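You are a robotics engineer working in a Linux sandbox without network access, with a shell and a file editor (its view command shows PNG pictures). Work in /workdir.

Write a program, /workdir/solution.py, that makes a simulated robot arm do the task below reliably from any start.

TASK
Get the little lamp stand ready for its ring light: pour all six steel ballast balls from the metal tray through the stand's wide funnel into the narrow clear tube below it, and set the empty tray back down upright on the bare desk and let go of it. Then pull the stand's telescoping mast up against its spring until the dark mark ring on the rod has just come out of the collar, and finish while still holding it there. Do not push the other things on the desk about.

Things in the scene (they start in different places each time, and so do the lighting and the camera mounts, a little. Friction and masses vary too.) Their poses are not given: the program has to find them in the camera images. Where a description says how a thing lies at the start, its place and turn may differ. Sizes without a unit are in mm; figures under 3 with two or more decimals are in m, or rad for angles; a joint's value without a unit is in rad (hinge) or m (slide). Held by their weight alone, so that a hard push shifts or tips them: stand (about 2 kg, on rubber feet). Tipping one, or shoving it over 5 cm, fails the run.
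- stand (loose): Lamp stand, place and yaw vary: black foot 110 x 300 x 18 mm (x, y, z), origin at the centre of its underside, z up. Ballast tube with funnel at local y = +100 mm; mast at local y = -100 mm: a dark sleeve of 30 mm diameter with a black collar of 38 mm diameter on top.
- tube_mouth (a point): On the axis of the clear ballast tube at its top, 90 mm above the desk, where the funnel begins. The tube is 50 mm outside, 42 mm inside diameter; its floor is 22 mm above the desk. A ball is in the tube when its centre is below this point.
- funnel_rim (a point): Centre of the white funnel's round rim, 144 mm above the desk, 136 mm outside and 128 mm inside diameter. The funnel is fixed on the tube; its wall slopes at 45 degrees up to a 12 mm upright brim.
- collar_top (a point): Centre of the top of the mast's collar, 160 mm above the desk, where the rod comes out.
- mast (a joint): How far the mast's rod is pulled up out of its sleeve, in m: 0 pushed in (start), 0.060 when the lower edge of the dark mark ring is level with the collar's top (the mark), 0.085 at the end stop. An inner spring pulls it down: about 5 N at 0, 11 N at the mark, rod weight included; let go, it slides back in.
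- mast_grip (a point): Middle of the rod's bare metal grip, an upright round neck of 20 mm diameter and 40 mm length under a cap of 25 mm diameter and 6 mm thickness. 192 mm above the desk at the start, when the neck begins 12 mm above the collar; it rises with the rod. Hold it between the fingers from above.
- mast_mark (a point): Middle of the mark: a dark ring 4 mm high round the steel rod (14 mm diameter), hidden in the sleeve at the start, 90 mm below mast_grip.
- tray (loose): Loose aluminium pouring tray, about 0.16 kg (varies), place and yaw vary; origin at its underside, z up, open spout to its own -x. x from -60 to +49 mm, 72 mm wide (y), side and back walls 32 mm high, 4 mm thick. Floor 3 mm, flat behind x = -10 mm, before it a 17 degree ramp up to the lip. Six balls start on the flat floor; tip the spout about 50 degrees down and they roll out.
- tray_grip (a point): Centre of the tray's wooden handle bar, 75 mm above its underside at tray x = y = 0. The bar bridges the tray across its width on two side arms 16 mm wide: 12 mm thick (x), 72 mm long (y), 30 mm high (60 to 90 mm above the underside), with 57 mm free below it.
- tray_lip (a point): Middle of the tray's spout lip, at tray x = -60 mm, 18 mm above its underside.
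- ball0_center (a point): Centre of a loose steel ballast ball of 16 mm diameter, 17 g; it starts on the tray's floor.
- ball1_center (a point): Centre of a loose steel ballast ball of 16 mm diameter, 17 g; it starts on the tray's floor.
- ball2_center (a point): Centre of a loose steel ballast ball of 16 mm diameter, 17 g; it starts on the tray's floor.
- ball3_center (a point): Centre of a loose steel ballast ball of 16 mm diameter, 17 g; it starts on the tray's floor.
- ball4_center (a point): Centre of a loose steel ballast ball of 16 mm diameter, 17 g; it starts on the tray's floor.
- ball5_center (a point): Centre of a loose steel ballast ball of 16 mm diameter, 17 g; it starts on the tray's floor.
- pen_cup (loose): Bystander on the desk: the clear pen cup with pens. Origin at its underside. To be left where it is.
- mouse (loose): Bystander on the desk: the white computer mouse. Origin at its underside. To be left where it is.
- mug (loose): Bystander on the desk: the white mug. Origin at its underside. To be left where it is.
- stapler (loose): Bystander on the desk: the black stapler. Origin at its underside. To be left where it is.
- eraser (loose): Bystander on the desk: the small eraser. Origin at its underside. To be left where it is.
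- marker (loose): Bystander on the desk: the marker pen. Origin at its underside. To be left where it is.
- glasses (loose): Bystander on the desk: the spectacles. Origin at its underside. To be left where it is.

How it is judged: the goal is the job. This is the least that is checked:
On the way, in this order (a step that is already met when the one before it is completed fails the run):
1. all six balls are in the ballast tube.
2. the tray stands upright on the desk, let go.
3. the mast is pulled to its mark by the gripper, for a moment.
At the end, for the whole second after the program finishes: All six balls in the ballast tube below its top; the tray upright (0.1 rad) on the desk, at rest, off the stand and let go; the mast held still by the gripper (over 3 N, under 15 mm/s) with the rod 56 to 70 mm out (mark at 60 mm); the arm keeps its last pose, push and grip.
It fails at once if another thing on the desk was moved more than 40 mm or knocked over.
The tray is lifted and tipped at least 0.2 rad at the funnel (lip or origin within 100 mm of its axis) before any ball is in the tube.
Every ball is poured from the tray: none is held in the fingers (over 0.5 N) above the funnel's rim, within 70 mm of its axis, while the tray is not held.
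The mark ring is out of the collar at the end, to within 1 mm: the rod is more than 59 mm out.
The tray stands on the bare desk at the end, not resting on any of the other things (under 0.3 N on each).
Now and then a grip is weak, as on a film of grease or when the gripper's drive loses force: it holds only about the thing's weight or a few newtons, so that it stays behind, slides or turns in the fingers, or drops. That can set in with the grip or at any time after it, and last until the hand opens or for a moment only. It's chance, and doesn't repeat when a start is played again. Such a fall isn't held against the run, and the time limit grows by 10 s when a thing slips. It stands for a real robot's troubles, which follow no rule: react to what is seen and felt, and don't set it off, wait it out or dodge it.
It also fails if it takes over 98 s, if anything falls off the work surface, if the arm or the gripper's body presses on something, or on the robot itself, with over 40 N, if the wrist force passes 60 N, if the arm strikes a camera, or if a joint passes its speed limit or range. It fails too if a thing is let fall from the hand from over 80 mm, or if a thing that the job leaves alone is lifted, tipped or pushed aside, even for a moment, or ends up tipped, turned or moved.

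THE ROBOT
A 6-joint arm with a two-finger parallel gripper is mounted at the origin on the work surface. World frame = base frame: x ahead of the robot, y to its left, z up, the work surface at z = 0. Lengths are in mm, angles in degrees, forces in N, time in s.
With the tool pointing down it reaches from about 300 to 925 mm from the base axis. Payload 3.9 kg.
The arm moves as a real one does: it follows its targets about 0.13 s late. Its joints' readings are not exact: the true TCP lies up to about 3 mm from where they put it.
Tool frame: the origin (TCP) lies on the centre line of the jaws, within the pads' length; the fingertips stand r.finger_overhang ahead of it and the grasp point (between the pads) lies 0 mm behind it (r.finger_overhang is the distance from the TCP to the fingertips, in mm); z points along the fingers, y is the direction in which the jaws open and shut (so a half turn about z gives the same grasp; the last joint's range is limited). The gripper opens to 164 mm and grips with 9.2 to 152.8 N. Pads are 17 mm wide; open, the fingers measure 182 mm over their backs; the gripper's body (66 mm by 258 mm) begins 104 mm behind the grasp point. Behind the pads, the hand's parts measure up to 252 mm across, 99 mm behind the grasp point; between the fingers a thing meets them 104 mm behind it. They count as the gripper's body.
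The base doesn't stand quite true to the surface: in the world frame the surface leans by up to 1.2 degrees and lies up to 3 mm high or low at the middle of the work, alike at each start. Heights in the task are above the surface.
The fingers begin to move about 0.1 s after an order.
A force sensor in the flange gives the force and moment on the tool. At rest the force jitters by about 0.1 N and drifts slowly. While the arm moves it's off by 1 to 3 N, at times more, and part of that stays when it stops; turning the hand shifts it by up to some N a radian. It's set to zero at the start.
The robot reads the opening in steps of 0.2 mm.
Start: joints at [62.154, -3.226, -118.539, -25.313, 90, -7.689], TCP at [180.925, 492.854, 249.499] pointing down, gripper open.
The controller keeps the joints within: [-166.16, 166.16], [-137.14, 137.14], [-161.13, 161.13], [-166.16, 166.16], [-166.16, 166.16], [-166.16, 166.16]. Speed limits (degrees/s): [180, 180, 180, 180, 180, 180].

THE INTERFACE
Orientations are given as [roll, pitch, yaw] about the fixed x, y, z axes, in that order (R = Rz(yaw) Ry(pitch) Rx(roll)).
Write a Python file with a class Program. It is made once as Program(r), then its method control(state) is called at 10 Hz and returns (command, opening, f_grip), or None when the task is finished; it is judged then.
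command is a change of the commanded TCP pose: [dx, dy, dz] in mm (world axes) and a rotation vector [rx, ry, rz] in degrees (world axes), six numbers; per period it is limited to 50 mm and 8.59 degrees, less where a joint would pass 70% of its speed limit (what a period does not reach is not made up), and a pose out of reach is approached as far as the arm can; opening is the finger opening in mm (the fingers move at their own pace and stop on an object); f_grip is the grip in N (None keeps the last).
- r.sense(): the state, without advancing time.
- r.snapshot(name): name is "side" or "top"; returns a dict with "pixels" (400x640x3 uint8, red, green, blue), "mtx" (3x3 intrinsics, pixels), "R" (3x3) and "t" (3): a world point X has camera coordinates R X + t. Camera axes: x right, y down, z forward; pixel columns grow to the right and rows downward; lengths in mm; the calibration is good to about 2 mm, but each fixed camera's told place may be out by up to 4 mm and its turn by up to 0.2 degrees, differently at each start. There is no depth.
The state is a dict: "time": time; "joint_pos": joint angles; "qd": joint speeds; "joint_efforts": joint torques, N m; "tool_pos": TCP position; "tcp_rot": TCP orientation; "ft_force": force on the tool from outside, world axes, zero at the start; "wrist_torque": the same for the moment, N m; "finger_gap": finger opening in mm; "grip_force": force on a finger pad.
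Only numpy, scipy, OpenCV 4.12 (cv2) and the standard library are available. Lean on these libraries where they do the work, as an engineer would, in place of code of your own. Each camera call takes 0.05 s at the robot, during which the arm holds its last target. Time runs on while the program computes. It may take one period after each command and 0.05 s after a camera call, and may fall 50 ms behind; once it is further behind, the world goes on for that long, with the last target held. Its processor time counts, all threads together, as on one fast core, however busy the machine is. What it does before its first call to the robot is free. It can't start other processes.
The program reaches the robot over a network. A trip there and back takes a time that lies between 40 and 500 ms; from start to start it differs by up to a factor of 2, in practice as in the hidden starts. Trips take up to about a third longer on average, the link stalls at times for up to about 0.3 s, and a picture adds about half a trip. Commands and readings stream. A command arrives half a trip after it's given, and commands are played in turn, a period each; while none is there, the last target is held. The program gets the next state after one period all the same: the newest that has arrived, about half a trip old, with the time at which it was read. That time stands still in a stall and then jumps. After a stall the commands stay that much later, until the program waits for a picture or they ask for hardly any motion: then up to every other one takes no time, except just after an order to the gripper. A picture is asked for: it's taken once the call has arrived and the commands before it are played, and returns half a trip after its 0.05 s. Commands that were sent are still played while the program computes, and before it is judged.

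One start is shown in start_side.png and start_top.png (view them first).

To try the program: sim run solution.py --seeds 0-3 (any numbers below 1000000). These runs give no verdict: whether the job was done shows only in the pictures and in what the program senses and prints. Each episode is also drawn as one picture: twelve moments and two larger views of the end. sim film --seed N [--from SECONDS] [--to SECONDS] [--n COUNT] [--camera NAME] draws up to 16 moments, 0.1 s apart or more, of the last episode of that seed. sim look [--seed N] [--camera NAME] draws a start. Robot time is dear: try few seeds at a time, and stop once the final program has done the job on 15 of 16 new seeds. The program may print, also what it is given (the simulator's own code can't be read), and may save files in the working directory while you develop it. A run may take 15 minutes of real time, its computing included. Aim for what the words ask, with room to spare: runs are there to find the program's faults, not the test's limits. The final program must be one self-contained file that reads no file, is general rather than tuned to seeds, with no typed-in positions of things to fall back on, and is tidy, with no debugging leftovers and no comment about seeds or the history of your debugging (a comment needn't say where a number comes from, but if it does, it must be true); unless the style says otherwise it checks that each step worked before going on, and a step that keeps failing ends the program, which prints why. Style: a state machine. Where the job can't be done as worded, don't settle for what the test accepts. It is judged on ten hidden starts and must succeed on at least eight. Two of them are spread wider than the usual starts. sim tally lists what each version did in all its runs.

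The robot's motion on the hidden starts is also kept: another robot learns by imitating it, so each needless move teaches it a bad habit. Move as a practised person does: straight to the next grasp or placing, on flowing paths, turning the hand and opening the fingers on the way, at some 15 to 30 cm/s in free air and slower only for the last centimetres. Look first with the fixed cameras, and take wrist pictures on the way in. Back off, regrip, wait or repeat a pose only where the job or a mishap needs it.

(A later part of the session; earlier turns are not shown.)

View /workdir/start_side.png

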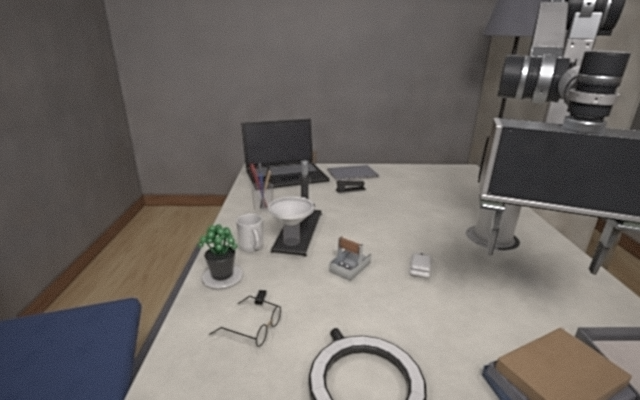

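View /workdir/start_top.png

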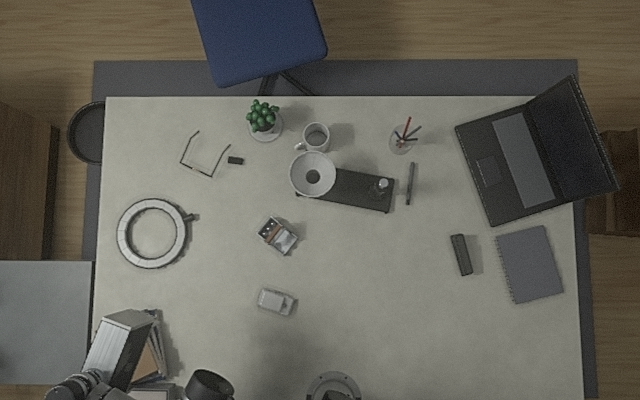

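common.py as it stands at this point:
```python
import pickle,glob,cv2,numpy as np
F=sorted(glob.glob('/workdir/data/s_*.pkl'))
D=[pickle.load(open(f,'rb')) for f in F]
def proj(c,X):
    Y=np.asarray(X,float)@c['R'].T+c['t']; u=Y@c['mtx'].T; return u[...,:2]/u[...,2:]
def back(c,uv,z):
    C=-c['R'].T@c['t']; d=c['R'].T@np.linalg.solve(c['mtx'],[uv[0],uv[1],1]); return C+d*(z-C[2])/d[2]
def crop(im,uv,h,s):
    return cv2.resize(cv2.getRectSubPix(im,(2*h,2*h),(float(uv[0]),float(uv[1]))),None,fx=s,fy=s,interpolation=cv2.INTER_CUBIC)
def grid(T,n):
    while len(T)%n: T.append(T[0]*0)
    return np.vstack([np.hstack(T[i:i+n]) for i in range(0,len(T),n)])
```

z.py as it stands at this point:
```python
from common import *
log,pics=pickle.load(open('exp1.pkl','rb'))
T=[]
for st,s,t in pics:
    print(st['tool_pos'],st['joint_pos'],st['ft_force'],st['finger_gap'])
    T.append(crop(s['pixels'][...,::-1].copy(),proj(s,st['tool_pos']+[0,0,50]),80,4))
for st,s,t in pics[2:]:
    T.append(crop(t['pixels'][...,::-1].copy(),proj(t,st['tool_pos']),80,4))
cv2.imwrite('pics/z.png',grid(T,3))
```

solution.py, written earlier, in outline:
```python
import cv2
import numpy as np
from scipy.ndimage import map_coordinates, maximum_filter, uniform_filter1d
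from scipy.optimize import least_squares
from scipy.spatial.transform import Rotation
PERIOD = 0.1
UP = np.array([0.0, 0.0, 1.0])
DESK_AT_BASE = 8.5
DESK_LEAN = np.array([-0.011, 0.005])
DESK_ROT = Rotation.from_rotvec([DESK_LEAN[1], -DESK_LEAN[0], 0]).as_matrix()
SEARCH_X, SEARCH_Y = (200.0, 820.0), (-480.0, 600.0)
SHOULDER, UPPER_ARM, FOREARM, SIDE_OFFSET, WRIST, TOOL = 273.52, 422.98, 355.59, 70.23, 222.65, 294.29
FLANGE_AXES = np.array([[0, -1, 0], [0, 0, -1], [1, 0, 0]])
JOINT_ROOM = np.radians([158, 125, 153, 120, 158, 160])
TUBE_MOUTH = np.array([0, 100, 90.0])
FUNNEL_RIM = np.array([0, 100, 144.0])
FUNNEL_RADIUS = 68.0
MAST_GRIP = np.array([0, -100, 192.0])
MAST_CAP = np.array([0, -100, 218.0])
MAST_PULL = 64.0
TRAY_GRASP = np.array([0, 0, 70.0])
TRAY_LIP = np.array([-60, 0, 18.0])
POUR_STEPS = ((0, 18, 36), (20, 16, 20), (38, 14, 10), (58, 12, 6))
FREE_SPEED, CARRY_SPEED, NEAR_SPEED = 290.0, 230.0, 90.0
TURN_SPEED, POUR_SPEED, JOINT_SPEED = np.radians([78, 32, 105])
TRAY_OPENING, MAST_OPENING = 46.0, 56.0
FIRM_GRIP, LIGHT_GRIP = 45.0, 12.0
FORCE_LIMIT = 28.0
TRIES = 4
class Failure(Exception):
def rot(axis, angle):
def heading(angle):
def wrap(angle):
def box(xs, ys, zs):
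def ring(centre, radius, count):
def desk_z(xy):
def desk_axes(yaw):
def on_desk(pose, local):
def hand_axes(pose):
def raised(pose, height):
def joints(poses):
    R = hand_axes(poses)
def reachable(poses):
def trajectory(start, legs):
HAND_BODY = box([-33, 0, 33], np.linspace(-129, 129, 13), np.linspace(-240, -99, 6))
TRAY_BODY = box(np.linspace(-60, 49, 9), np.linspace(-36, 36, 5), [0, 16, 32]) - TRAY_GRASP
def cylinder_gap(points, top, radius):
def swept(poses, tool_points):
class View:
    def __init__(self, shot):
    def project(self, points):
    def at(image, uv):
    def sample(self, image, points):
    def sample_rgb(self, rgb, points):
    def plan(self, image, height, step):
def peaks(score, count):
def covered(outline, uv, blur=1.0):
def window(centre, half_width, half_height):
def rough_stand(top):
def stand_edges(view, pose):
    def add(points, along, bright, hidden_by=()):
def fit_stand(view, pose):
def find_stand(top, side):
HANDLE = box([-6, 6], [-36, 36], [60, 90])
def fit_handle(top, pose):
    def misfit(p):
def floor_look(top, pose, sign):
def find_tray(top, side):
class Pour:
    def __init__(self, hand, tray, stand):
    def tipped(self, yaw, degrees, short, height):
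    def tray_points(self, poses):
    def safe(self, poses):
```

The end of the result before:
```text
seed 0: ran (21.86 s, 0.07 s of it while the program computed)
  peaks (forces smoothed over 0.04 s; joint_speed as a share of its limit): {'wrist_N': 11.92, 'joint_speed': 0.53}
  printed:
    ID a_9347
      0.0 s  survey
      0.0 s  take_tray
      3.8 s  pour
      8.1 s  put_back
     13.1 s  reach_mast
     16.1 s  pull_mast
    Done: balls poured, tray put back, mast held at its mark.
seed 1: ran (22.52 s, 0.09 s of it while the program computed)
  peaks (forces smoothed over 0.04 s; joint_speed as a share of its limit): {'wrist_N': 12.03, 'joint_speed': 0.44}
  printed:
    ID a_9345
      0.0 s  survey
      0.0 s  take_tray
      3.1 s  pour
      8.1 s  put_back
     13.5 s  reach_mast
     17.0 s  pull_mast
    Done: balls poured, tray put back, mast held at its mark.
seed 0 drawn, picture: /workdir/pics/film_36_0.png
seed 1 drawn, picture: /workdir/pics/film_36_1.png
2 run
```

View /workdir/pics/film_36_0.png

```bash
cd /workdir; cat > lg.py <<'E'
import sys,pickle,numpy as np
np.set_printoptions(precision=1,suppress=True,linewidth=220,floatmode='fixed')
L=pickle.load(open(f'logs/{sys.argv[1]}.pkl','rb'))
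a,b=float(sys.argv[2]),float(sys.argv[3])
for i,(st,p,o,g) in enumerate(L['log']):
    if a<=st['time']<=b: print(i,'%.2f'%st['time'],st['tool_pos'],p[:3],np.degrees(p[3:]),o,g,'gap %.1f gf %.1f'%(st['finger_gap'],st['grip_force']),st['ft_force'],st['wrist_torque']*100)
E
python3 lg.py a_9347 2.5 23
cat > z.py <<'E'
from common import *
import sys
from solution import *
T=[]
for n in sys.argv[1:]:
    L=pickle.load(open(f'logs/{n}.pkl','rb'))
    for k,(c,i,p,x) in enumerate(L['pics'][2:]):
        P=on_desk(L['stand'],[0,100,120] if k<3 else [0,-100,200])
        T.append(crop(x['pixels'][...,::-1].copy(),proj(x,P),40,6))
cv2.imwrite('pics/z.png',grid(T,4))
E
python3 z.py a_9347 a_9345; sim film --seed 0 --from 6.5 --to 9.5 --n 16 --camera side
```

View /workdir/pics/z.png

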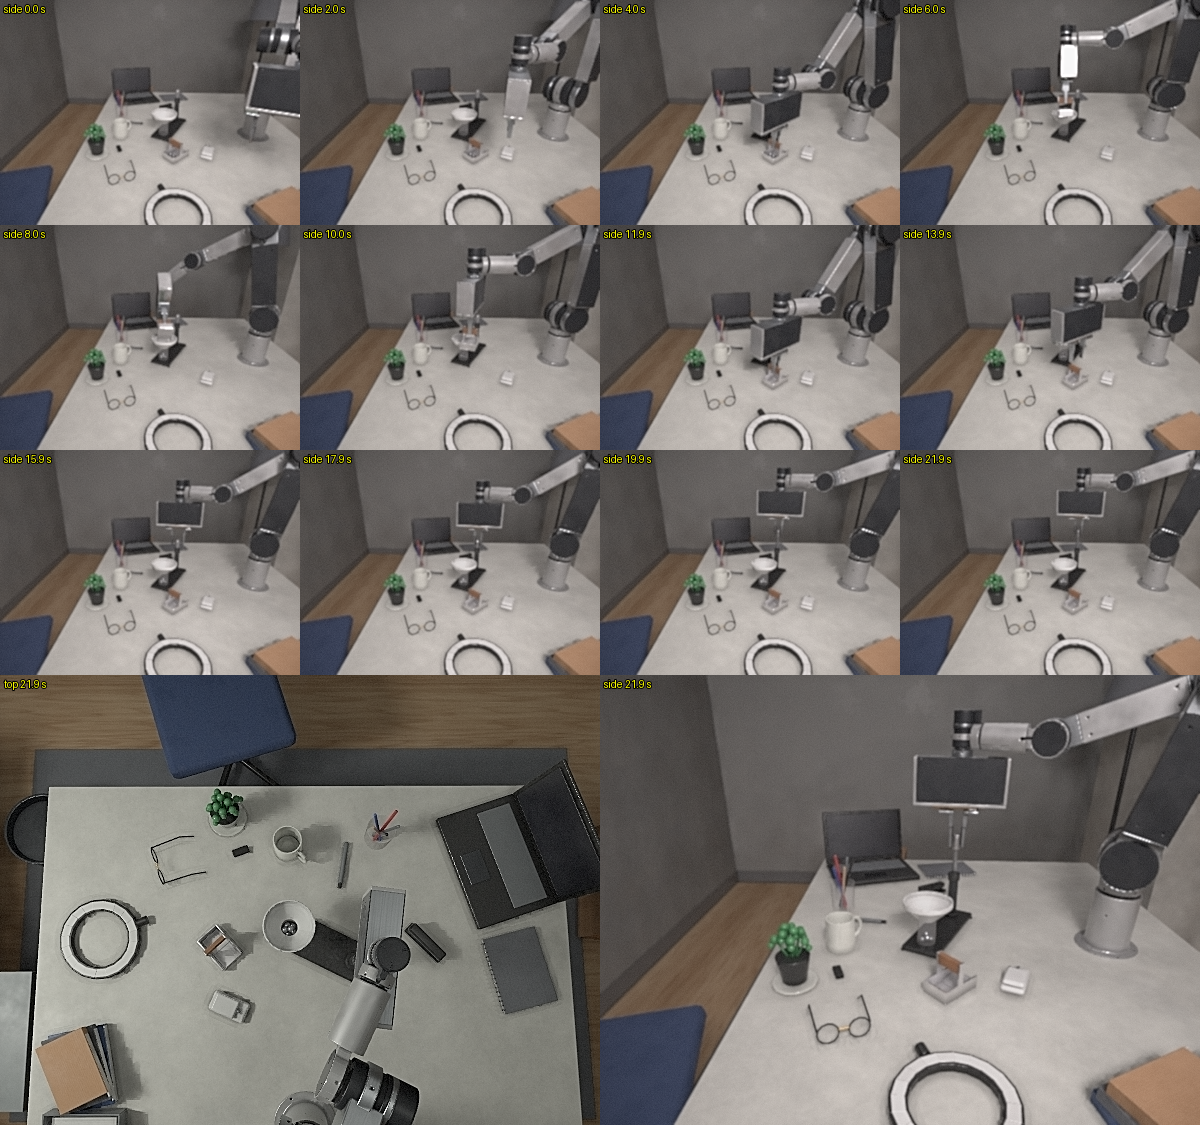

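```text
21 2.51 [448.5 268.3 168.0] [478.8 240.6 112.3] [-48.0   0.0] 46.0 45.0 gap 46.0 gf 0.0 [  4.6 -13.6   0.6] [-49.3 -26.4 -13.6]
22 2.61 [462.4 256.5 151.8] [479.9 239.6  97.9] [-48.0   0.0] 46.0 45.0 gap 46.0 gf 0.0 [  5.6 -13.9   0.3] [-54.7 -27.6 -13.3]
23 2.71 [472.3 247.8 133.9] [479.9 239.6  87.0] [-48.0   0.0] 46.0 45.0 gap 46.0 gf 0.0 [  5.6 -13.5  -0.6] [-57.1 -29.4 -12.2]
24 2.81 [477.7 242.9 116.7] [479.8 239.7  80.1] [-48.0   0.0] 46.0 45.0 gap 46.0 gf 0.0 [  5.5 -13.9  -0.6] [-56.8 -27.0 -13.0]
25 2.91 [479.7 240.9 102.0] [479.7 239.7  76.2] [-48.0   0.0] 46.0 45.0 gap 46.0 gf 0.0 [  5.6 -14.1  -0.6] [-52.9 -25.5 -14.0]
26 3.01 [480.0 240.3  90.7] [479.7 239.7  74.6] [-48.0   0.0] 46.0 45.0 gap 46.0 gf 0.0 [  4.2 -13.8  -0.6] [-49.6 -19.5 -14.1]
27 3.11 [480.0 240.3  83.1] [479.7 239.7  74.4] [-48.0   0.0] 46.0 45.0 gap 46.0 gf 0.0 [  5.3 -12.6  -0.6] [-47.1 -20.3 -13.0]
28 3.20 [480.0 240.2  78.7] [479.7 239.7  74.4] [-48.0   0.0] 46.0 45.0 gap 46.0 gf 0.0 [  4.5 -13.5  -0.4] [-48.2 -19.3 -12.7]
29 3.31 [480.0 240.1  76.2] [479.7 239.7  74.4] [-48.0   0.0] 0.0 45.0 gap 46.0 gf 0.0 [  4.8 -13.3  -0.4] [-48.0 -18.6 -13.3]
30 3.41 [480.1 240.1  75.4] [479.7 239.7  74.4] [-48.0   0.0] 0.0 45.0 gap 46.0 gf 0.0 [  4.2 -13.4   0.1] [-47.9 -18.6 -11.9]
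31 3.51 [480.1 240.1  75.2] [479.7 239.7  74.4] [-48.0   0.0] 0.0 45.0 gap 45.8 gf 0.0 [  4.5 -13.1   0.1] [-47.7 -18.9 -13.7]
32 3.61 [480.0 240.0  75.1] [479.7 239.7  74.4] [-48.0   0.0] 0.0 45.0 gap 35.6 gf 0.0 [  4.2 -13.0   0.1] [-48.1 -18.5 -12.9]
33 3.71 [480.0 240.0  75.0] [479.7 239.7  74.4] [-48.0   0.0] 0.0 45.0 gap 21.3 gf 0.0 [  4.4 -13.2  -0.1] [-47.8 -18.7 -12.2]
34 3.81 [480.0 239.9  75.0] [479.7 239.7  74.5] [-48.0   0.0] 0.0 45.0 gap 11.7 gf 45.0 [  4.0 -13.2  -0.1] [-43.5 -14.1 -12.2]
35 3.91 [480.0 239.9  75.0] [479.7 239.7  75.5] [-48.0   0.0] 0.0 45.0 gap 11.7 gf 45.0 [  3.9 -13.0   1.0] [-45.5  -8.2 -11.2]
36 4.00 [480.0 239.9  74.9] [479.8 239.7  79.1] [-48.0   0.0] 0.0 45.0 gap 11.7 gf 45.0 [  3.5 -13.1   1.1] [-44.4  -6.3 -12.6]
37 4.11 [480.0 240.0  75.0] [479.9 239.6  87.5] [-48.0   0.0] 0.0 45.0 gap 11.7 gf 45.0 [  3.8 -13.1   1.3] [-45.9  -7.0 -11.2]
38 4.21 [479.1 239.6  75.2] [480.0 239.6 101.8] [-48.0   0.0] 0.0 45.0 gap 11.7 gf 45.0 [  4.9 -13.0  -3.1] [-47.6 -18.7 -12.8]
39 4.31 [478.5 239.4  78.5] [480.3 239.1 120.9] [-47.8   0.0] 0.0 45.0 gap 11.7 gf 45.0 [  4.7 -13.3  -5.0] [-50.3 -14.4 -13.5]
40 4.41 [479.1 239.6  87.1] [481.2 237.3 142.7] [-47.1   0.0] 0.0 45.0 gap 11.7 gf 45.0 [  4.4 -12.5  -4.3] [-48.9 -18.4 -13.7]
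41 4.51 [479.3 239.7 100.4] [482.7 233.3 164.9] [-45.4   0.0] 0.0 45.0 gap 11.7 gf 45.0 [  4.8 -13.4  -4.6] [-48.8 -17.8 -13.6]
42 4.61 [479.9 239.4 118.4] [485.0 227.1 186.6] [-42.8   0.0] 0.0 45.0 gap 11.7 gf 45.0 [  4.4 -12.4  -3.9] [-43.7 -14.6 -13.2]
43 4.70 [480.8 238.0 137.5] [488.0 218.8 206.6] [-39.3   0.0] 0.0 45.0 gap 11.7 gf 45.0 [  4.4 -13.0  -2.9] [-42.3 -16.8 -12.5]
44 4.81 [482.5 234.1 161.2] [492.1 207.9 221.9] [-34.7   0.0] 0.0 45.0 gap 11.7 gf 45.0 [  4.7 -13.1  -3.1] [-42.5 -18.1 -12.4]
45 4.91 [484.8 228.4 182.7] [497.4 193.9 231.2] [-28.9   0.0] 0.0 45.0 gap 11.7 gf 45.0 [  5.9 -12.3  -2.8] [-41.2 -19.0 -12.9]
46 5.00 [487.5 221.1 201.0] [503.8 177.0 234.8] [-21.8   0.0] 0.0 45.0 gap 11.7 gf 45.0 [  5.5 -11.9  -2.2] [-40.1 -17.6 -12.6]
47 5.11 [491.8 209.8 218.2] [510.9 158.6 235.2] [-14.2   0.0] 0.0 45.0 gap 11.7 gf 45.0 [  4.5 -10.9  -2.2] [-33.9 -18.4 -11.9]
48 5.21 [496.9 196.3 228.4] [517.4 141.2 235.3] [-7.2  0.5] 0.0 45.0 gap 11.7 gf 45.0 [  5.8 -10.7  -1.9] [-32.6 -20.1 -10.9]
49 5.30 [502.4 181.5 233.0] [522.2 126.9 235.4] [-2.0  2.1] 0.0 45.0 gap 11.7 gf 45.0 [ 6.8 -9.2 -2.6] [-31.2 -22.1 -10.5]
50 5.41 [509.6 162.0 234.8] [525.1 116.3 235.6] [0.9 5.1] 0.0 45.0 gap 11.7 gf 45.0 [ 5.8 -7.9 -3.3] [-38.8 -25.4  -8.4]
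51 5.51 [515.5 144.9 235.2] [526.2 109.0 235.8] [1.9 9.3] 0.0 45.0 gap 11.7 gf 45.0 [ 5.9 -8.3 -2.9] [-38.5 -22.8  -7.3]
52 5.61 [520.9 130.6 235.8] [526.5 103.3 236.1] [ 2.0 13.9] 0.0 45.0 gap 11.7 gf 45.0 [ 6.9 -6.4 -2.1] [-42.1 -31.3  -7.1]
53 5.71 [524.6 119.5 236.3] [526.8  98.0 236.2] [ 2.0 18.3] 0.0 45.0 gap 11.7 gf 45.0 [ 7.6 -7.0 -1.7] [-53.6 -35.1  -8.2]
54 5.81 [526.1 111.3 236.4] [527.0  93.0 236.2] [ 2.0 22.1] 0.0 45.0 gap 11.7 gf 45.0 [ 6.8 -5.6 -2.4] [-71.8 -29.7  -8.8]
55 5.90 [526.5 105.3 236.3] [527.2  88.3 236.0] [ 2.0 25.6] 0.0 45.0 gap 11.7 gf 45.0 [ 6.2 -7.1 -1.7] [-94.7 -27.4 -10.6]
56 6.01 [526.8  99.3 236.8] [527.3  83.8 235.7] [ 2.0 28.8] 0.0 45.0 gap 11.7 gf 45.0 [ 6.7 -5.6 -1.3] [-112.5  -31.2  -14.3]
57 6.11 [526.3  94.3 236.2] [527.5  79.3 235.4] [ 2.0 32.0] 0.0 45.0 gap 11.7 gf 45.0 [ 6.2 -5.9 -2.2] [-132.4  -23.0  -11.6]
58 6.21 [526.3  89.6 236.0] [527.7  74.8 235.1] [ 2.0 35.2] 0.0 45.0 gap 11.7 gf 45.0 [ 6.1 -6.5 -1.3] [-143.0  -25.7  -13.6]
59 6.31 [526.7  85.0 236.0] [527.9  70.2 234.7] [ 2.0 38.4] 0.0 45.0 gap 11.7 gf 45.0 [ 5.7 -6.0 -0.9] [-152.7  -26.8  -14.7]
60 6.41 [526.8  80.5 235.7] [528.0  65.5 234.2] [ 2.0 41.6] 0.0 45.0 gap 11.7 gf 45.0 [ 6.3 -6.0 -0.8] [-165.2  -25.2  -14.6]
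61 6.51 [527.0  76.0 235.4] [528.2  60.8 233.7] [ 2.0 44.8] 0.0 45.0 gap 11.7 gf 45.0 [ 5.4 -6.2 -0.8] [-178.0  -25.1  -15.2]
62 6.61 [527.2  71.5 235.0] [528.4  56.1 233.1] [ 2.0 48.0] 0.0 45.0 gap 11.7 gf 45.0 [ 6.2 -5.8 -0.9] [-190.5  -24.6  -16.2]
63 6.71 [527.3  66.9 234.5] [528.5  51.4 232.5] [ 2.0 51.2] 0.0 45.0 gap 11.7 gf 45.0 [ 6.9 -5.6 -0.3] [-200.7  -24.1  -17.6]
64 6.81 [527.5  62.2 234.0] [528.7  47.1 232.0] [ 2.0 54.1] 0.0 45.0 gap 11.7 gf 45.0 [ 6.5 -6.4 -0.7] [-212.0  -23.8  -16.6]
65 6.91 [527.7  57.5 233.4] [528.8  43.9 231.6] [ 2.0 56.3] 0.0 45.0 gap 11.7 gf 45.0 [ 5.9 -5.6  0.1] [-221.7  -24.2  -18.1]
66 7.01 [527.8  52.9 232.8] [528.9  42.1 231.4] [ 2.0 57.5] 0.0 45.0 gap 11.7 gf 45.0 [ 6.4 -6.5 -0.4] [-234.0  -22.4  -18.8]
67 7.11 [528.0  48.7 232.3] [528.9  41.4 231.3] [ 2.0 58.0] 0.0 45.0 gap 11.7 gf 45.0 [ 6.0 -5.8 -0.4] [-243.7  -20.8  -18.0]
68 7.21 [528.0  45.4 231.9] [528.9  41.4 231.3] [ 2.0 58.0] 0.0 45.0 gap 11.7 gf 45.0 [ 6.2 -6.2 -0.8] [-251.4  -20.6  -18.9]
69 7.31 [528.2  43.3 231.7] [528.9  41.4 231.3] [ 2.0 58.0] 0.0 45.0 gap 11.7 gf 45.0 [ 6.6 -6.7 -0.9] [-256.3  -19.5  -17.6]
70 7.41 [528.5  42.3 231.7] [528.9  41.4 231.3] [ 2.0 58.0] 0.0 45.0 gap 11.7 gf 45.0 [ 6.2 -6.5 -0.4] [-253.7  -20.8  -18.9]
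71 7.51 [528.8  42.0 231.8] [528.9  41.4 231.3] [ 2.0 58.0] 0.0 45.0 gap 11.7 gf 45.0 [ 6.5 -5.9 -0.6] [-251.9  -20.7  -20.7]
72 7.61 [528.9  41.9 231.8] [528.9  41.4 231.3] [ 2.0 58.0] 0.0 45.0 gap 11.7 gf 45.0 [ 6.8 -5.9 -0.4] [-250.5  -20.6  -20.6]
73 7.71 [529.0  41.8 231.8] [528.9  41.4 231.3] [ 2.0 58.0] 0.0 45.0 gap 11.7 gf 45.0 [ 6.7 -5.9 -0.3] [-250.7  -20.0  -21.7]
74 7.81 [529.0  41.8 231.8] [528.9  41.4 231.3] [ 2.0 58.0] 0.0 45.0 gap 11.7 gf 45.0 [ 6.9 -5.9 -0.6] [-250.7  -20.0  -21.2]
75 7.91 [529.0  41.8 231.7] [528.9  41.4 231.3] [ 2.0 58.0] 0.0 45.0 gap 11.7 gf 45.0 [ 6.8 -5.9 -0.5] [-250.9  -19.2  -21.1]
76 8.01 [529.0  41.7 231.7] [528.9  41.4 231.3] [ 2.0 58.0] 0.0 45.0 gap 11.7 gf 45.0 [ 6.8 -5.9 -0.2] [-250.5  -19.9  -20.7]
77 8.11 [529.0  41.7 231.7] [528.9  41.4 231.3] [ 2.0 57.9] 0.0 45.0 gap 11.7 gf 45.0 [ 7.1 -5.8 -0.5] [-249.7  -20.1  -21.8]
78 8.59 [529.0  41.7 231.7] [528.8  42.7 231.4] [ 2.0 57.1] 0.0 45.0 gap 11.7 gf 45.0 [ 6.9 -5.8 -0.3] [-251.4  -20.4  -21.2]
79 8.69 [529.1  41.7 231.7] [528.7  46.7 231.9] [ 2.0 54.4] 0.0 45.0 gap 11.7 gf 45.0 [ 6.8 -5.7 -0.2] [-249.2  -19.6  -20.5]
80 8.79 [529.6  41.5 231.9] [528.4  54.0 232.8] [ 2.0 49.5] 0.0 45.0 gap 11.7 gf 45.0 [ 7.1 -6.5 -0.6] [-254.1  -20.9  -23.1]
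81 8.89 [529.5  42.7 231.8] [528.1  64.0 233.9] [ 2.0 42.6] 0.0 45.0 gap 11.7 gf 45.0 [ 6.0 -7.3 -1.2] [-260.9  -18.5  -16.5]
82 8.99 [529.2  46.5 231.9] [527.7  75.1 234.9] [ 2.0 34.9] 0.0 45.0 gap 11.7 gf 45.0 [ 6.2 -8.3 -0.7] [-259.1  -21.2  -17.8]
83 9.09 [528.8  53.3 232.3] [527.2  86.0 235.7] [ 2.0 27.1] 0.0 45.0 gap 11.7 gf 45.0 [ 6.0 -8.3 -0.9] [-245.6  -24.7  -18.8]
84 9.18 [528.3  62.0 233.0] [526.8  96.3 235.9] [ 2.0 19.3] 0.0 45.0 gap 11.7 gf 45.0 [ 6.5 -8.2 -0.4] [-220.6  -27.2  -18.7]
85 9.29 [527.7  73.8 234.0] [526.1 106.5 235.9] [ 1.7 11.9] 0.0 45.0 gap 11.7 gf 45.0 [ 7.4 -7.3 -1.3] [-188.3  -29.7  -18.9]
86 9.39 [527.1  84.6 234.7] [524.1 118.0 235.6] [-0.1  5.8] 0.0 45.0 gap 11.7 gf 45.0 [ 5.5 -6.7 -0.0] [-153.6  -27.4  -14.5]
87 9.45 [526.8  90.8 234.9] [520.3 132.0 235.4] [-4.1  2.0] 0.0 45.0 gap 11.7 gf 45.0 [ 6.7 -6.6  0.1] [-134.5  -28.8  -14.3]
88 9.59 [525.9 105.6 235.2] [514.6 148.7 235.3] [-10.2   0.3] 0.0 45.0 gap 11.7 gf 45.0 [ 7.7 -6.7 -0.3] [-86.8 -31.7 -11.6]
89 9.69 [523.4 117.3 235.0] [507.7 167.0 235.2] [-17.7   0.0] 0.0 45.0 gap 11.7 gf 45.0 [ 7.1 -6.6 -1.5] [-61.7 -28.2  -9.8]
90 9.79 [519.8 131.2 235.1] [500.7 185.1 233.3] [-25.2   0.0] 0.0 45.0 gap 11.7 gf 45.0 [ 6.4 -6.4 -1.4] [-41.4 -30.8  -7.8]
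91 9.89 [515.1 147.4 235.6] [494.6 201.3 225.8] [-32.0   0.0] 0.0 45.0 gap 11.7 gf 45.0 [ 6.0 -8.2 -1.4] [-34.9 -31.3  -7.8]
92 9.99 [509.0 165.1 235.5] [489.4 215.1 210.6] [-37.8   0.0] 0.0 45.0 gap 11.7 gf 45.0 [ 5.8 -7.9 -2.1] [-34.3 -26.9 -10.0]
93 10.09 [502.9 182.7 234.0] [485.5 225.8 188.7] [-42.3   0.0] 0.0 45.0 gap 11.7 gf 45.0 [ 7.0 -9.9  0.0] [-33.9 -26.5 -11.5]
94 10.18 [497.5 197.8 227.7] [482.8 233.1 164.3] [-45.4   0.0] 0.0 45.0 gap 11.7 gf 45.0 [ 5.8 -9.9  0.1] [-34.6 -22.2 -13.2]
95 10.29 [492.0 213.0 212.8] [481.1 237.5 141.3] [-47.2   0.0] 0.0 45.0 gap 11.7 gf 45.0 [  5.6 -11.5   0.4] [-35.3 -21.5 -12.0]
96 10.38 [488.3 223.3 194.4] [480.3 239.2 121.0] [-47.9   0.0] 0.0 45.0 gap 11.7 gf 45.0 [  4.9 -11.8  -1.0] [-36.5 -18.4 -12.7]
97 10.48 [485.2 231.4 171.2] [480.1 239.6 104.3] [-48.0   0.0] 0.0 45.0 gap 11.7 gf 45.0 [  5.2 -12.3  -1.1] [-38.1 -16.2 -13.8]
98 10.59 [482.9 236.8 146.4] [479.9 239.6  91.2] [-48.0   0.0] 0.0 45.0 gap 11.7 gf 45.0 [  5.0 -12.3  -1.4] [-41.5 -17.9 -12.2]
99 10.69 [481.7 239.1 125.9] [479.8 239.7  82.5] [-48.0   0.0] 0.0 12.0 gap 11.7 gf 45.0 [  5.4 -12.8  -1.4] [-43.9 -18.9 -12.8]
100 10.79 [481.1 239.9 108.7] [479.8 239.7  77.3] [-48.0   0.0] 0.0 12.0 gap 11.9 gf 11.6 [  3.7 -13.8  -1.8] [-46.8 -15.1 -12.2]
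101 10.88 [480.8 240.1  96.2] [479.7 239.7  74.6] [-48.0   0.0] 0.0 12.0 gap 11.9 gf 12.0 [  4.8 -13.2  -1.8] [-48.2 -19.1 -13.5]
102 10.99 [480.7 240.1  85.8] [479.7 239.7  73.7] [-48.0   0.0] 0.0 12.0 gap 11.9 gf 12.0 [  4.8 -13.1  -2.5] [-48.8 -19.6 -13.3]
103 11.09 [480.5 240.1  79.8] [479.7 239.7  73.4] [-48.0   0.0] 0.0 12.0 gap 11.9 gf 12.0 [  4.6 -13.5  -2.1] [-48.7 -18.8 -12.8]
104 11.18 [480.3 240.1  76.6] [479.7 239.7  73.4] [-48.0   0.0] 0.0 12.0 gap 11.9 gf 12.0 [  4.6 -13.2  -2.4] [-47.6 -18.8 -13.2]
105 11.29 [480.2 240.2  75.0] [479.7 239.7  73.4] [-48.0   0.0] 0.0 12.0 gap 11.9 gf 12.0 [  3.3 -13.9   1.7] [-50.9 -11.9 -12.5]
106 11.39 [480.7 240.3  75.0] [479.7 239.7  73.4] [-48.0   0.0] 0.0 12.0 gap 11.9 gf 12.0 [  3.5 -13.8   4.9] [-53.4  -3.1 -12.4]
107 11.49 [480.8 240.4  74.9] [479.7 239.7  73.4] [-48.0   0.0] 0.0 12.0 gap 11.9 gf 12.0 [  3.2 -13.9   6.5] [-58.3   5.7 -13.0]
108 11.59 [480.8 240.4  74.9] [479.7 239.7  73.4] [-48.0   0.0] 0.0 12.0 gap 11.9 gf 12.0 [  3.4 -13.8   6.6] [-57.6   5.5 -12.9]
109 11.69 [480.8 240.4  74.9] [479.7 239.7  73.4] [-48.0   0.0] 0.0 12.0 gap 11.9 gf 12.0 [  3.0 -13.8   6.6] [-60.1   7.5 -11.9]
110 11.78 [480.8 240.4  74.9] [479.7 239.7  73.4] [-48.0   0.0] 0.0 12.0 gap 11.9 gf 12.0 [  3.6 -13.9   6.4] [-59.2   7.9 -13.3]
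111 11.89 [480.8 240.4  75.0] [479.7 239.7  73.4] [-48.0   0.0] 0.0 12.0 gap 11.9 gf 12.0 [  3.7 -14.1   6.2] [-60.9   5.5 -13.4]
112 11.99 [480.8 240.4  74.9] [479.7 239.7  73.4] [-48.0   0.0] 0.0 12.0 gap 11.9 gf 12.0 [  3.4 -13.8   6.6] [-59.1   6.8 -13.1]
113 12.09 [480.8 240.4  74.9] [479.7 239.7  73.4] [-48.0   0.0] 0.0 12.0 gap 11.9 gf 12.0 [  3.6 -13.8   6.6] [-60.2   6.8 -12.7]
114 12.18 [480.8 240.4  74.9] [479.7 239.7  73.4] [-48.0   0.0] 0.0 12.0 gap 11.9 gf 12.0 [  3.2 -13.8   6.4] [-59.0   7.5 -12.1]
115 12.29 [480.8 240.4  74.9] [479.7 239.7  73.4] [-48.0   0.0] 0.0 12.0 gap 11.9 gf 12.0 [  3.1 -14.0   6.4] [-60.0   6.8 -13.0]
116 12.39 [480.8 240.4  74.9] [479.7 239.7  73.4] [-48.0   0.0] 0.0 12.0 gap 11.9 gf 12.0 [  3.5 -13.9   6.5] [-60.7   7.1 -13.1]
117 12.48 [480.8 240.4  74.9] [479.7 239.7  73.4] [-48.0   0.0] 0.0 12.0 gap 11.9 gf 12.0 [  3.4 -13.9   6.5] [-59.2   6.8 -11.2]
118 12.59 [480.8 240.4  74.9] [479.7 239.7  73.4] [-48.0   0.0] 0.0 12.0 gap 11.9 gf 12.0 [  3.1 -13.8   6.3] [-60.4   7.0 -12.2]
119 12.69 [480.8 240.4  74.9] [479.7 239.7  73.4] [-48.0   0.0] 0.0 12.0 gap 11.9 gf 12.0 [  3.2 -13.9   6.4] [-59.6   6.8 -12.4]
120 12.79 [480.8 240.4  74.9] [479.7 239.7  73.4] [-48.0   0.0] 56.0 12.0 gap 11.9 gf 12.0 [  3.4 -13.7   6.4] [-59.2   6.3 -13.2]
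121 12.89 [480.8 240.4  74.9] [479.7 239.7  73.4] [-48.0   0.0] 56.0 12.0 gap 11.9 gf 12.0 [  3.2 -14.0   6.4] [-59.1   7.6 -11.0]
122 12.99 [480.8 240.4  74.9] [479.7 239.7  73.4] [-48.0   0.0] 56.0 12.0 gap 12.2 gf 0.0 [  5.1 -13.1   1.4] [-46.1 -24.1 -12.7]
123 13.09 [480.3 240.2  74.3] [479.7 239.7  73.6] [-48.0   0.0] 56.0 12.0 gap 22.4 gf 0.0 [  4.7 -12.9  -0.0] [-48.5 -17.5 -12.6]
124 13.18 [480.1 240.2  74.1] [479.7 239.7  75.9] [-48.0   0.0] 56.0 12.0 gap 35.4 gf 0.0 [  4.7 -12.9   0.1] [-47.6 -19.1 -13.6]
125 13.29 [480.0 240.1  74.0] [479.8 239.7  83.0] [-48.0   0.0] 56.0 12.0 gap 51.0 gf 0.0 [  4.6 -13.2   0.1] [-48.1 -19.2 -13.6]
126 13.39 [479.5 239.9  73.8] [479.9 239.4  95.9] [-48.0   0.0] 56.0 12.0 gap 55.3 gf 0.0 [  5.1 -13.2  -0.2] [-46.3 -21.0 -12.8]
127 13.48 [478.5 239.6  75.2] [479.8 236.9 113.6] [-48.3   0.0] 56.0 12.0 gap 56.0 gf 0.0 [  3.8 -12.8  -1.6] [-48.5 -15.4 -12.8]
128 13.59 [478.8 239.7  82.7] [479.2 229.3 133.3] [-49.3   0.0] 56.0 12.0 gap 56.0 gf 0.0 [  5.2 -13.3  -1.9] [-49.2 -21.5 -12.1]
129 13.69 [479.0 239.6  94.8] [477.8 215.7 153.2] [-51.1   0.0] 56.0 12.0 gap 56.0 gf 0.0 [  5.2 -12.2  -1.3] [-43.0 -21.0 -13.1]
130 13.79 [479.0 237.0 111.3] [475.8 197.0 173.0] [-53.6   0.0] 56.0 12.0 gap 56.0 gf 0.0 [  4.2 -13.1  -0.6] [-38.0 -20.6 -12.1]
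131 13.89 [478.7 230.0 130.4] [473.6 176.1 192.7] [-56.3   0.0] 56.0 12.0 gap 56.0 gf 0.0 [  4.7 -12.2  -1.0] [-34.9 -20.4 -13.0]
132 13.99 [477.5 217.4 150.1] [471.3 155.0 212.4] [-59.1   0.0] 56.0 12.0 gap 56.0 gf 0.0 [  4.0 -12.0   0.7] [-35.5 -20.5 -12.5]
133 14.09 [475.9 200.1 170.0] [469.0 133.3 230.8] [-62.0   0.0] 56.0 12.0 gap 56.0 gf 0.0 [  3.5 -12.7   0.2] [-42.6 -18.7 -11.2]
134 14.19 [473.9 180.0 189.8] [466.4 110.0 244.8] [-65.1   0.0] 56.0 12.0 gap 56.0 gf 0.0 [  3.9 -13.7  -0.6] [-48.8 -18.7 -13.9]
135 14.29 [471.8 159.0 209.2] [463.7  84.5 253.3] [-68.4   0.0] 56.0 12.0 gap 56.0 gf 0.0 [  4.1 -13.3  -0.0] [-49.5 -16.3 -12.6]
136 14.39 [469.6 137.3 227.2] [460.7  56.9 256.6] [-72.1   0.0] 56.0 12.0 gap 56.0 gf 0.0 [  3.8 -14.5   0.2] [-49.4 -17.0 -13.8]
137 14.49 [467.1 114.0 241.6] [457.6  28.3 257.0] [-75.8   0.0] 56.0 12.0 gap 56.0 gf 0.0 [  3.3 -13.6   1.0] [-48.3 -15.3 -13.4]
138 14.59 [464.4  88.8 250.9] [454.5  -0.6 257.0] [-79.7   0.0] 56.0 12.0 gap 56.0 gf 0.0 [  2.8 -14.1   0.2] [-51.3 -10.6 -14.0]
139 14.69 [462.4  61.7 256.4] [451.4 -29.4 257.0] [-83.5   0.0] 56.0 12.0 gap 56.0 gf 0.0 [  2.6 -14.9   0.9] [-51.7 -14.9 -13.8]
140 14.79 [459.4  33.4 257.9] [448.3 -58.2 257.0] [-87.3   0.0] 56.0 12.0 gap 56.0 gf 0.0 [  1.8 -15.5   0.5] [-55.0  -8.8 -13.9]
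141 14.89 [456.3   4.7 258.1] [445.3 -86.4 256.7] [-91.0   0.0] 56.0 12.0 gap 56.0 gf 0.0 [  0.8 -16.0  -0.4] [-55.3  -7.7 -14.6]
142 14.99 [453.3 -24.1 258.2] [ 442.7 -110.5  254.6] [-94.2   0.0] 56.0 12.0 gap 56.0 gf 0.0 [  0.4 -15.7   0.1] [-57.5  -6.9 -12.6]
143 15.09 [450.1 -52.9 258.1] [ 440.9 -126.9  249.0] [-96.3   0.0] 56.0 12.0 gap 56.0 gf 0.0 [ -0.3 -15.1   0.1] [-59.8  -7.7 -14.6]
144 15.19 [446.4 -80.2 257.3] [ 439.9 -135.1  239.7] [-97.4   0.0] 56.0 12.0 gap 56.0 gf 0.0 [  0.4 -15.9   0.7] [-63.8  -1.5 -13.7]
145 15.28 [ 444.1 -102.3  255.7] [ 439.5 -137.2  227.7] [-97.7   0.0] 56.0 12.0 gap 56.0 gf 0.0 [ -0.5 -17.1   0.5] [-72.8  -0.6 -14.5]
146 15.39 [ 442.2 -121.4  250.6] [ 439.4 -137.2  215.2] [-97.7  -0.0] 56.0 12.0 gap 56.0 gf 0.0 [ -0.9 -17.9   1.2] [-74.5   0.0 -14.7]
147 15.49 [ 441.0 -131.2  241.7] [ 439.2 -137.1  205.1] [-97.7  -0.0] 56.0 12.0 gap 56.0 gf 0.0 [ -1.7 -17.6   1.1] [-73.7   3.5 -14.1]
148 15.59 [ 440.3 -135.1  230.3] [ 439.2 -137.1  198.5] [-97.7  -0.0] 56.0 12.0 gap 56.0 gf 0.0 [ -1.2 -17.3   0.6] [-67.2   1.6 -13.5]
149 15.69 [ 439.9 -136.1  218.4] [ 439.1 -137.1  195.6] [-97.7  -0.0] 56.0 12.0 gap 56.0 gf 0.0 [ -1.0 -16.6  -0.3] [-60.0   0.2 -14.8]
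150 15.79 [ 439.6 -136.2  208.3] [ 439.1 -137.1  195.0] [-97.7  -0.0] 56.0 12.0 gap 56.0 gf 0.0 [ -1.1 -15.9  -0.8] [-59.1   2.3 -13.1]
151 15.89 [ 439.5 -136.3  201.3] [ 439.1 -137.1  195.0] [-97.7  -0.0] 56.0 12.0 gap 56.0 gf 0.0 [ -1.3 -16.1  -0.6] [-58.7   1.5 -13.4]
152 15.99 [ 439.4 -136.4  197.6] [ 439.1 -137.1  195.0] [-97.7  -0.0] 56.0 12.0 gap 56.0 gf 0.0 [ -1.8 -16.2  -0.1] [-57.8   1.8 -14.1]
153 16.09 [ 439.4 -136.6  196.2] [ 439.1 -137.1  195.0] [-97.7  -0.0] 0.0 12.0 gap 56.0 gf 0.0 [ -1.4 -16.1   0.2] [-59.0   1.4 -14.0]
154 16.63 [ 439.3 -136.8  195.5] [ 439.1 -137.1  195.0] [-97.7  -0.0] 0.0 12.0 gap 56.0 gf 0.0 [ -1.6 -16.3   0.4] [-59.6   2.5 -13.3]
155 16.73 [ 439.3 -136.8  195.5] [ 439.1 -137.1  195.0] [-97.7  -0.0] 0.0 12.0 gap 55.8 gf 0.0 [ -1.5 -16.0   0.5] [-59.5   0.4 -14.4]
156 16.83 [ 439.3 -136.8  195.5] [ 439.1 -137.1  195.0] [-97.7  -0.0] 0.0 12.0 gap 45.6 gf 0.0 [ -1.6 -16.0   0.1] [-60.1   1.2 -15.2]
157 16.93 [ 439.3 -136.8  195.5] [ 439.1 -137.1  195.0] [-97.7  -0.0] 0.0 12.0 gap 31.5 gf 0.0 [ -1.4 -16.1   0.4] [-59.3   1.2 -14.5]
158 17.03 [ 439.0 -137.1  195.3] [ 439.1 -137.1  195.0] [-97.7  -0.0] 0.0 12.0 gap 23.4 gf 12.0 [ -7.8 -15.0   6.5] [-26.7 164.6 -17.0]
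159 17.13 [ 439.0 -137.1  195.4] [ 439.1 -137.1  195.0] [-97.7  -0.0] 0.0 12.0 gap 23.4 gf 12.0 [ -7.9 -14.7   6.6] [-23.8 166.6 -17.8]
160 17.23 [ 439.1 -137.1  195.4] [ 439.1 -137.1  195.0] [-97.7  -0.0] 0.0 12.0 gap 23.4 gf 12.0 [ -8.0 -15.0   6.9] [-24.6 168.1 -17.6]
161 17.33 [ 439.1 -137.1  195.4] [ 439.1 -137.1  195.0] [-97.7  -0.0] 0.0 12.0 gap 23.4 gf 12.0 [ -8.0 -14.7   6.5] [-25.0 167.6 -18.1]
162 17.43 [ 439.1 -137.1  195.4] [ 439.1 -137.1  195.0] [-97.7  -0.0] 0.0 12.0 gap 23.4 gf 12.0 [ -7.8 -14.8   6.5] [-25.7 166.9 -17.1]
163 17.52 [ 439.1 -137.1  195.4] [ 439.1 -137.1  195.1] [-97.7  -0.0] 0.0 12.0 gap 23.4 gf 12.0 [ -8.1 -14.6   6.8] [-25.3 167.0 -17.4]
164 17.82 [ 439.1 -137.1  195.4] [ 439.1 -137.1  195.9] [-97.7  -0.0] 0.0 12.0 gap 23.4 gf 12.0 [ -7.7 -14.9   6.5] [-26.0 166.2 -16.5]
165 17.92 [ 439.1 -137.1  195.4] [ 439.2 -137.1  198.4] [-97.7  -0.0] 0.0 12.0 gap 23.4 gf 12.0 [ -8.0 -14.8   6.7] [-25.5 165.8 -18.5]
166 18.02 [ 439.1 -137.1  195.4] [ 439.2 -137.1  202.9] [-97.7  -0.0] 0.0 12.0 gap 23.4 gf 12.0 [ -7.6 -14.7   6.9] [-25.3 165.4 -18.1]
167 18.12 [ 438.5 -136.8  195.3] [ 439.3 -137.2  209.1] [-97.7  -0.0] 0.0 12.0 gap 23.4 gf 12.0 [ -6.5 -14.8   2.5] [-29.2 125.6 -16.3]
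168 18.23 [ 437.7 -136.4  196.6] [ 439.4 -137.2  216.0] [-97.7  -0.0] 0.0 12.0 gap 23.4 gf 12.0 [ -1.7 -18.6  -6.9] [-97.9 -11.7 -14.3]
169 18.32 [ 438.0 -136.4  201.1] [ 439.4 -137.2  223.0] [-97.7  -0.0] 0.0 12.0 gap 23.4 gf 12.0 [ -3.9 -17.4  -6.8] [-76.7  54.0 -15.5]
170 18.43 [ 438.4 -136.6  207.4] [ 439.5 -137.3  230.0] [-97.7  -0.0] 0.0 12.0 gap 23.4 gf 12.0 [ -5.5 -16.4  -7.0] [-65.3  78.3 -15.6]
171 18.52 [ 438.9 -136.7  214.7] [ 439.6 -137.3  237.0] [-97.7  -0.0] 0.0 12.0 gap 23.4 gf 12.0 [ -4.4 -16.6  -7.7] [-61.7  60.7 -13.2]
172 18.62 [ 439.2 -136.8  221.3] [ 439.7 -137.3  244.0] [-97.7  -0.0] 0.0 12.0 gap 23.4 gf 12.0 [ -4.8 -15.9  -8.9] [-57.5  60.7 -12.2]
173 18.73 [ 439.4 -136.8  229.1] [ 439.7 -137.4  250.3] [-97.7  -0.0] 0.0 12.0 gap 23.4 gf 12.0 [ -4.2 -16.0  -9.8] [-54.1  54.1 -11.9]
174 18.82 [ 439.5 -136.9  235.5] [ 439.8 -137.4  255.1] [-97.7  -0.0] 0.0 12.0 gap 23.4 gf 12.0 [ -3.8 -15.3 -10.2] [-52.6  46.9 -11.1]
175 18.93 [ 439.7 -136.9  243.1] [ 439.8 -137.4  257.9] [-97.7  -0.0] 0.0 12.0 gap 23.4 gf 12.0 [ -2.8 -16.1 -10.8] [-50.8  36.9 -11.7]
176 19.02 [ 439.8 -137.0  249.4] [ 439.8 -137.4  258.9] [-97.7  -0.0] 0.0 12.0 gap 23.4 gf 12.0 [ -2.8 -16.1 -11.4] [-46.4  28.1 -10.5]
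177 19.12 [ 439.9 -137.0  254.3] [ 439.8 -137.4  259.0] [-97.7   0.0] 0.0 12.0 gap 23.4 gf 12.0 [ -2.9 -15.9 -11.2] [-43.7  26.8 -10.5]
178 19.22 [ 439.9 -137.0  257.1] [ 439.8 -137.4  259.0] [-97.7   0.0] 0.0 12.0 gap 23.4 gf 12.0 [ -2.7 -15.0 -11.5] [-39.6  23.1  -9.8]
179 19.32 [ 439.9 -137.0  258.6] [ 439.8 -137.4  259.0] [-97.7   0.0] 0.0 12.0 gap 23.4 gf 12.0 [ -2.8 -15.6 -12.4] [-40.2  23.6 -11.0]
180 19.43 [ 439.9 -137.0  259.2] [ 439.8 -137.4  259.0] [-97.7   0.0] 0.0 12.0 gap 23.4 gf 12.0 [ -2.7 -15.6 -12.6] [-41.7  21.2 -11.9]
181 19.52 [ 439.9 -137.0  259.2] [ 439.8 -137.4  259.0] [-97.7   0.0] 0.0 12.0 gap 23.4 gf 12.0 [ -2.4 -15.9 -12.6] [-40.6  21.2 -10.1]
182 19.62 [ 440.0 -137.0  259.3] [ 439.8 -137.4  259.0] [-97.7   0.0] 0.0 12.0 gap 23.4 gf 12.0 [ -2.6 -15.4 -12.4] [-38.4  23.2  -9.0]
183 19.73 [ 440.0 -137.0  259.4] [ 439.8 -137.4  259.0] [-97.7   0.0] 0.0 12.0 gap 23.4 gf 12.0 [ -2.6 -15.6 -12.4] [-41.9  21.8  -9.2]
184 19.82 [ 440.0 -137.0  259.4] [ 439.8 -137.4  259.0] [-97.7   0.0] 0.0 12.0 gap 23.4 gf 12.0 [ -2.8 -15.5 -12.5] [-41.3  24.1  -9.7]
185 19.93 [ 440.0 -137.0  259.4] [ 439.8 -137.4  259.0] [-97.7   0.0] 0.0 12.0 gap 23.4 gf 12.0 [ -2.6 -15.5 -12.4] [-40.6  23.1 -10.8]
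186 20.02 [ 440.0 -137.0  259.4] [ 439.8 -137.4  259.0] [-97.7   0.0] 0.0 12.0 gap 23.4 gf 12.0 [ -2.8 -15.4 -12.3] [-39.9  24.5  -9.9]
187 20.12 [ 440.0 -137.0  259.4] [ 439.8 -137.4  259.0] [-97.7   0.0] 0.0 12.0 gap 23.4 gf 12.0 [ -2.9 -15.4 -12.4] [-39.6  25.3 -11.6]
188 20.22 [ 440.0 -137.0  259.4] [ 439.8 -137.4  259.0] [-97.7   0.0] 0.0 12.0 gap 23.4 gf 12.0 [ -2.8 -15.4 -12.3] [-39.0  24.9 -11.2]
189 20.32 [ 440.0 -137.0  259.4] [ 439.8 -137.4  259.0] [-97.7   0.0] 0.0 12.0 gap 23.4 gf 12.0 [ -2.6 -15.6 -12.2] [-40.4  23.4 -10.8]
picture: /workdir/pics/part_0_0.png
```

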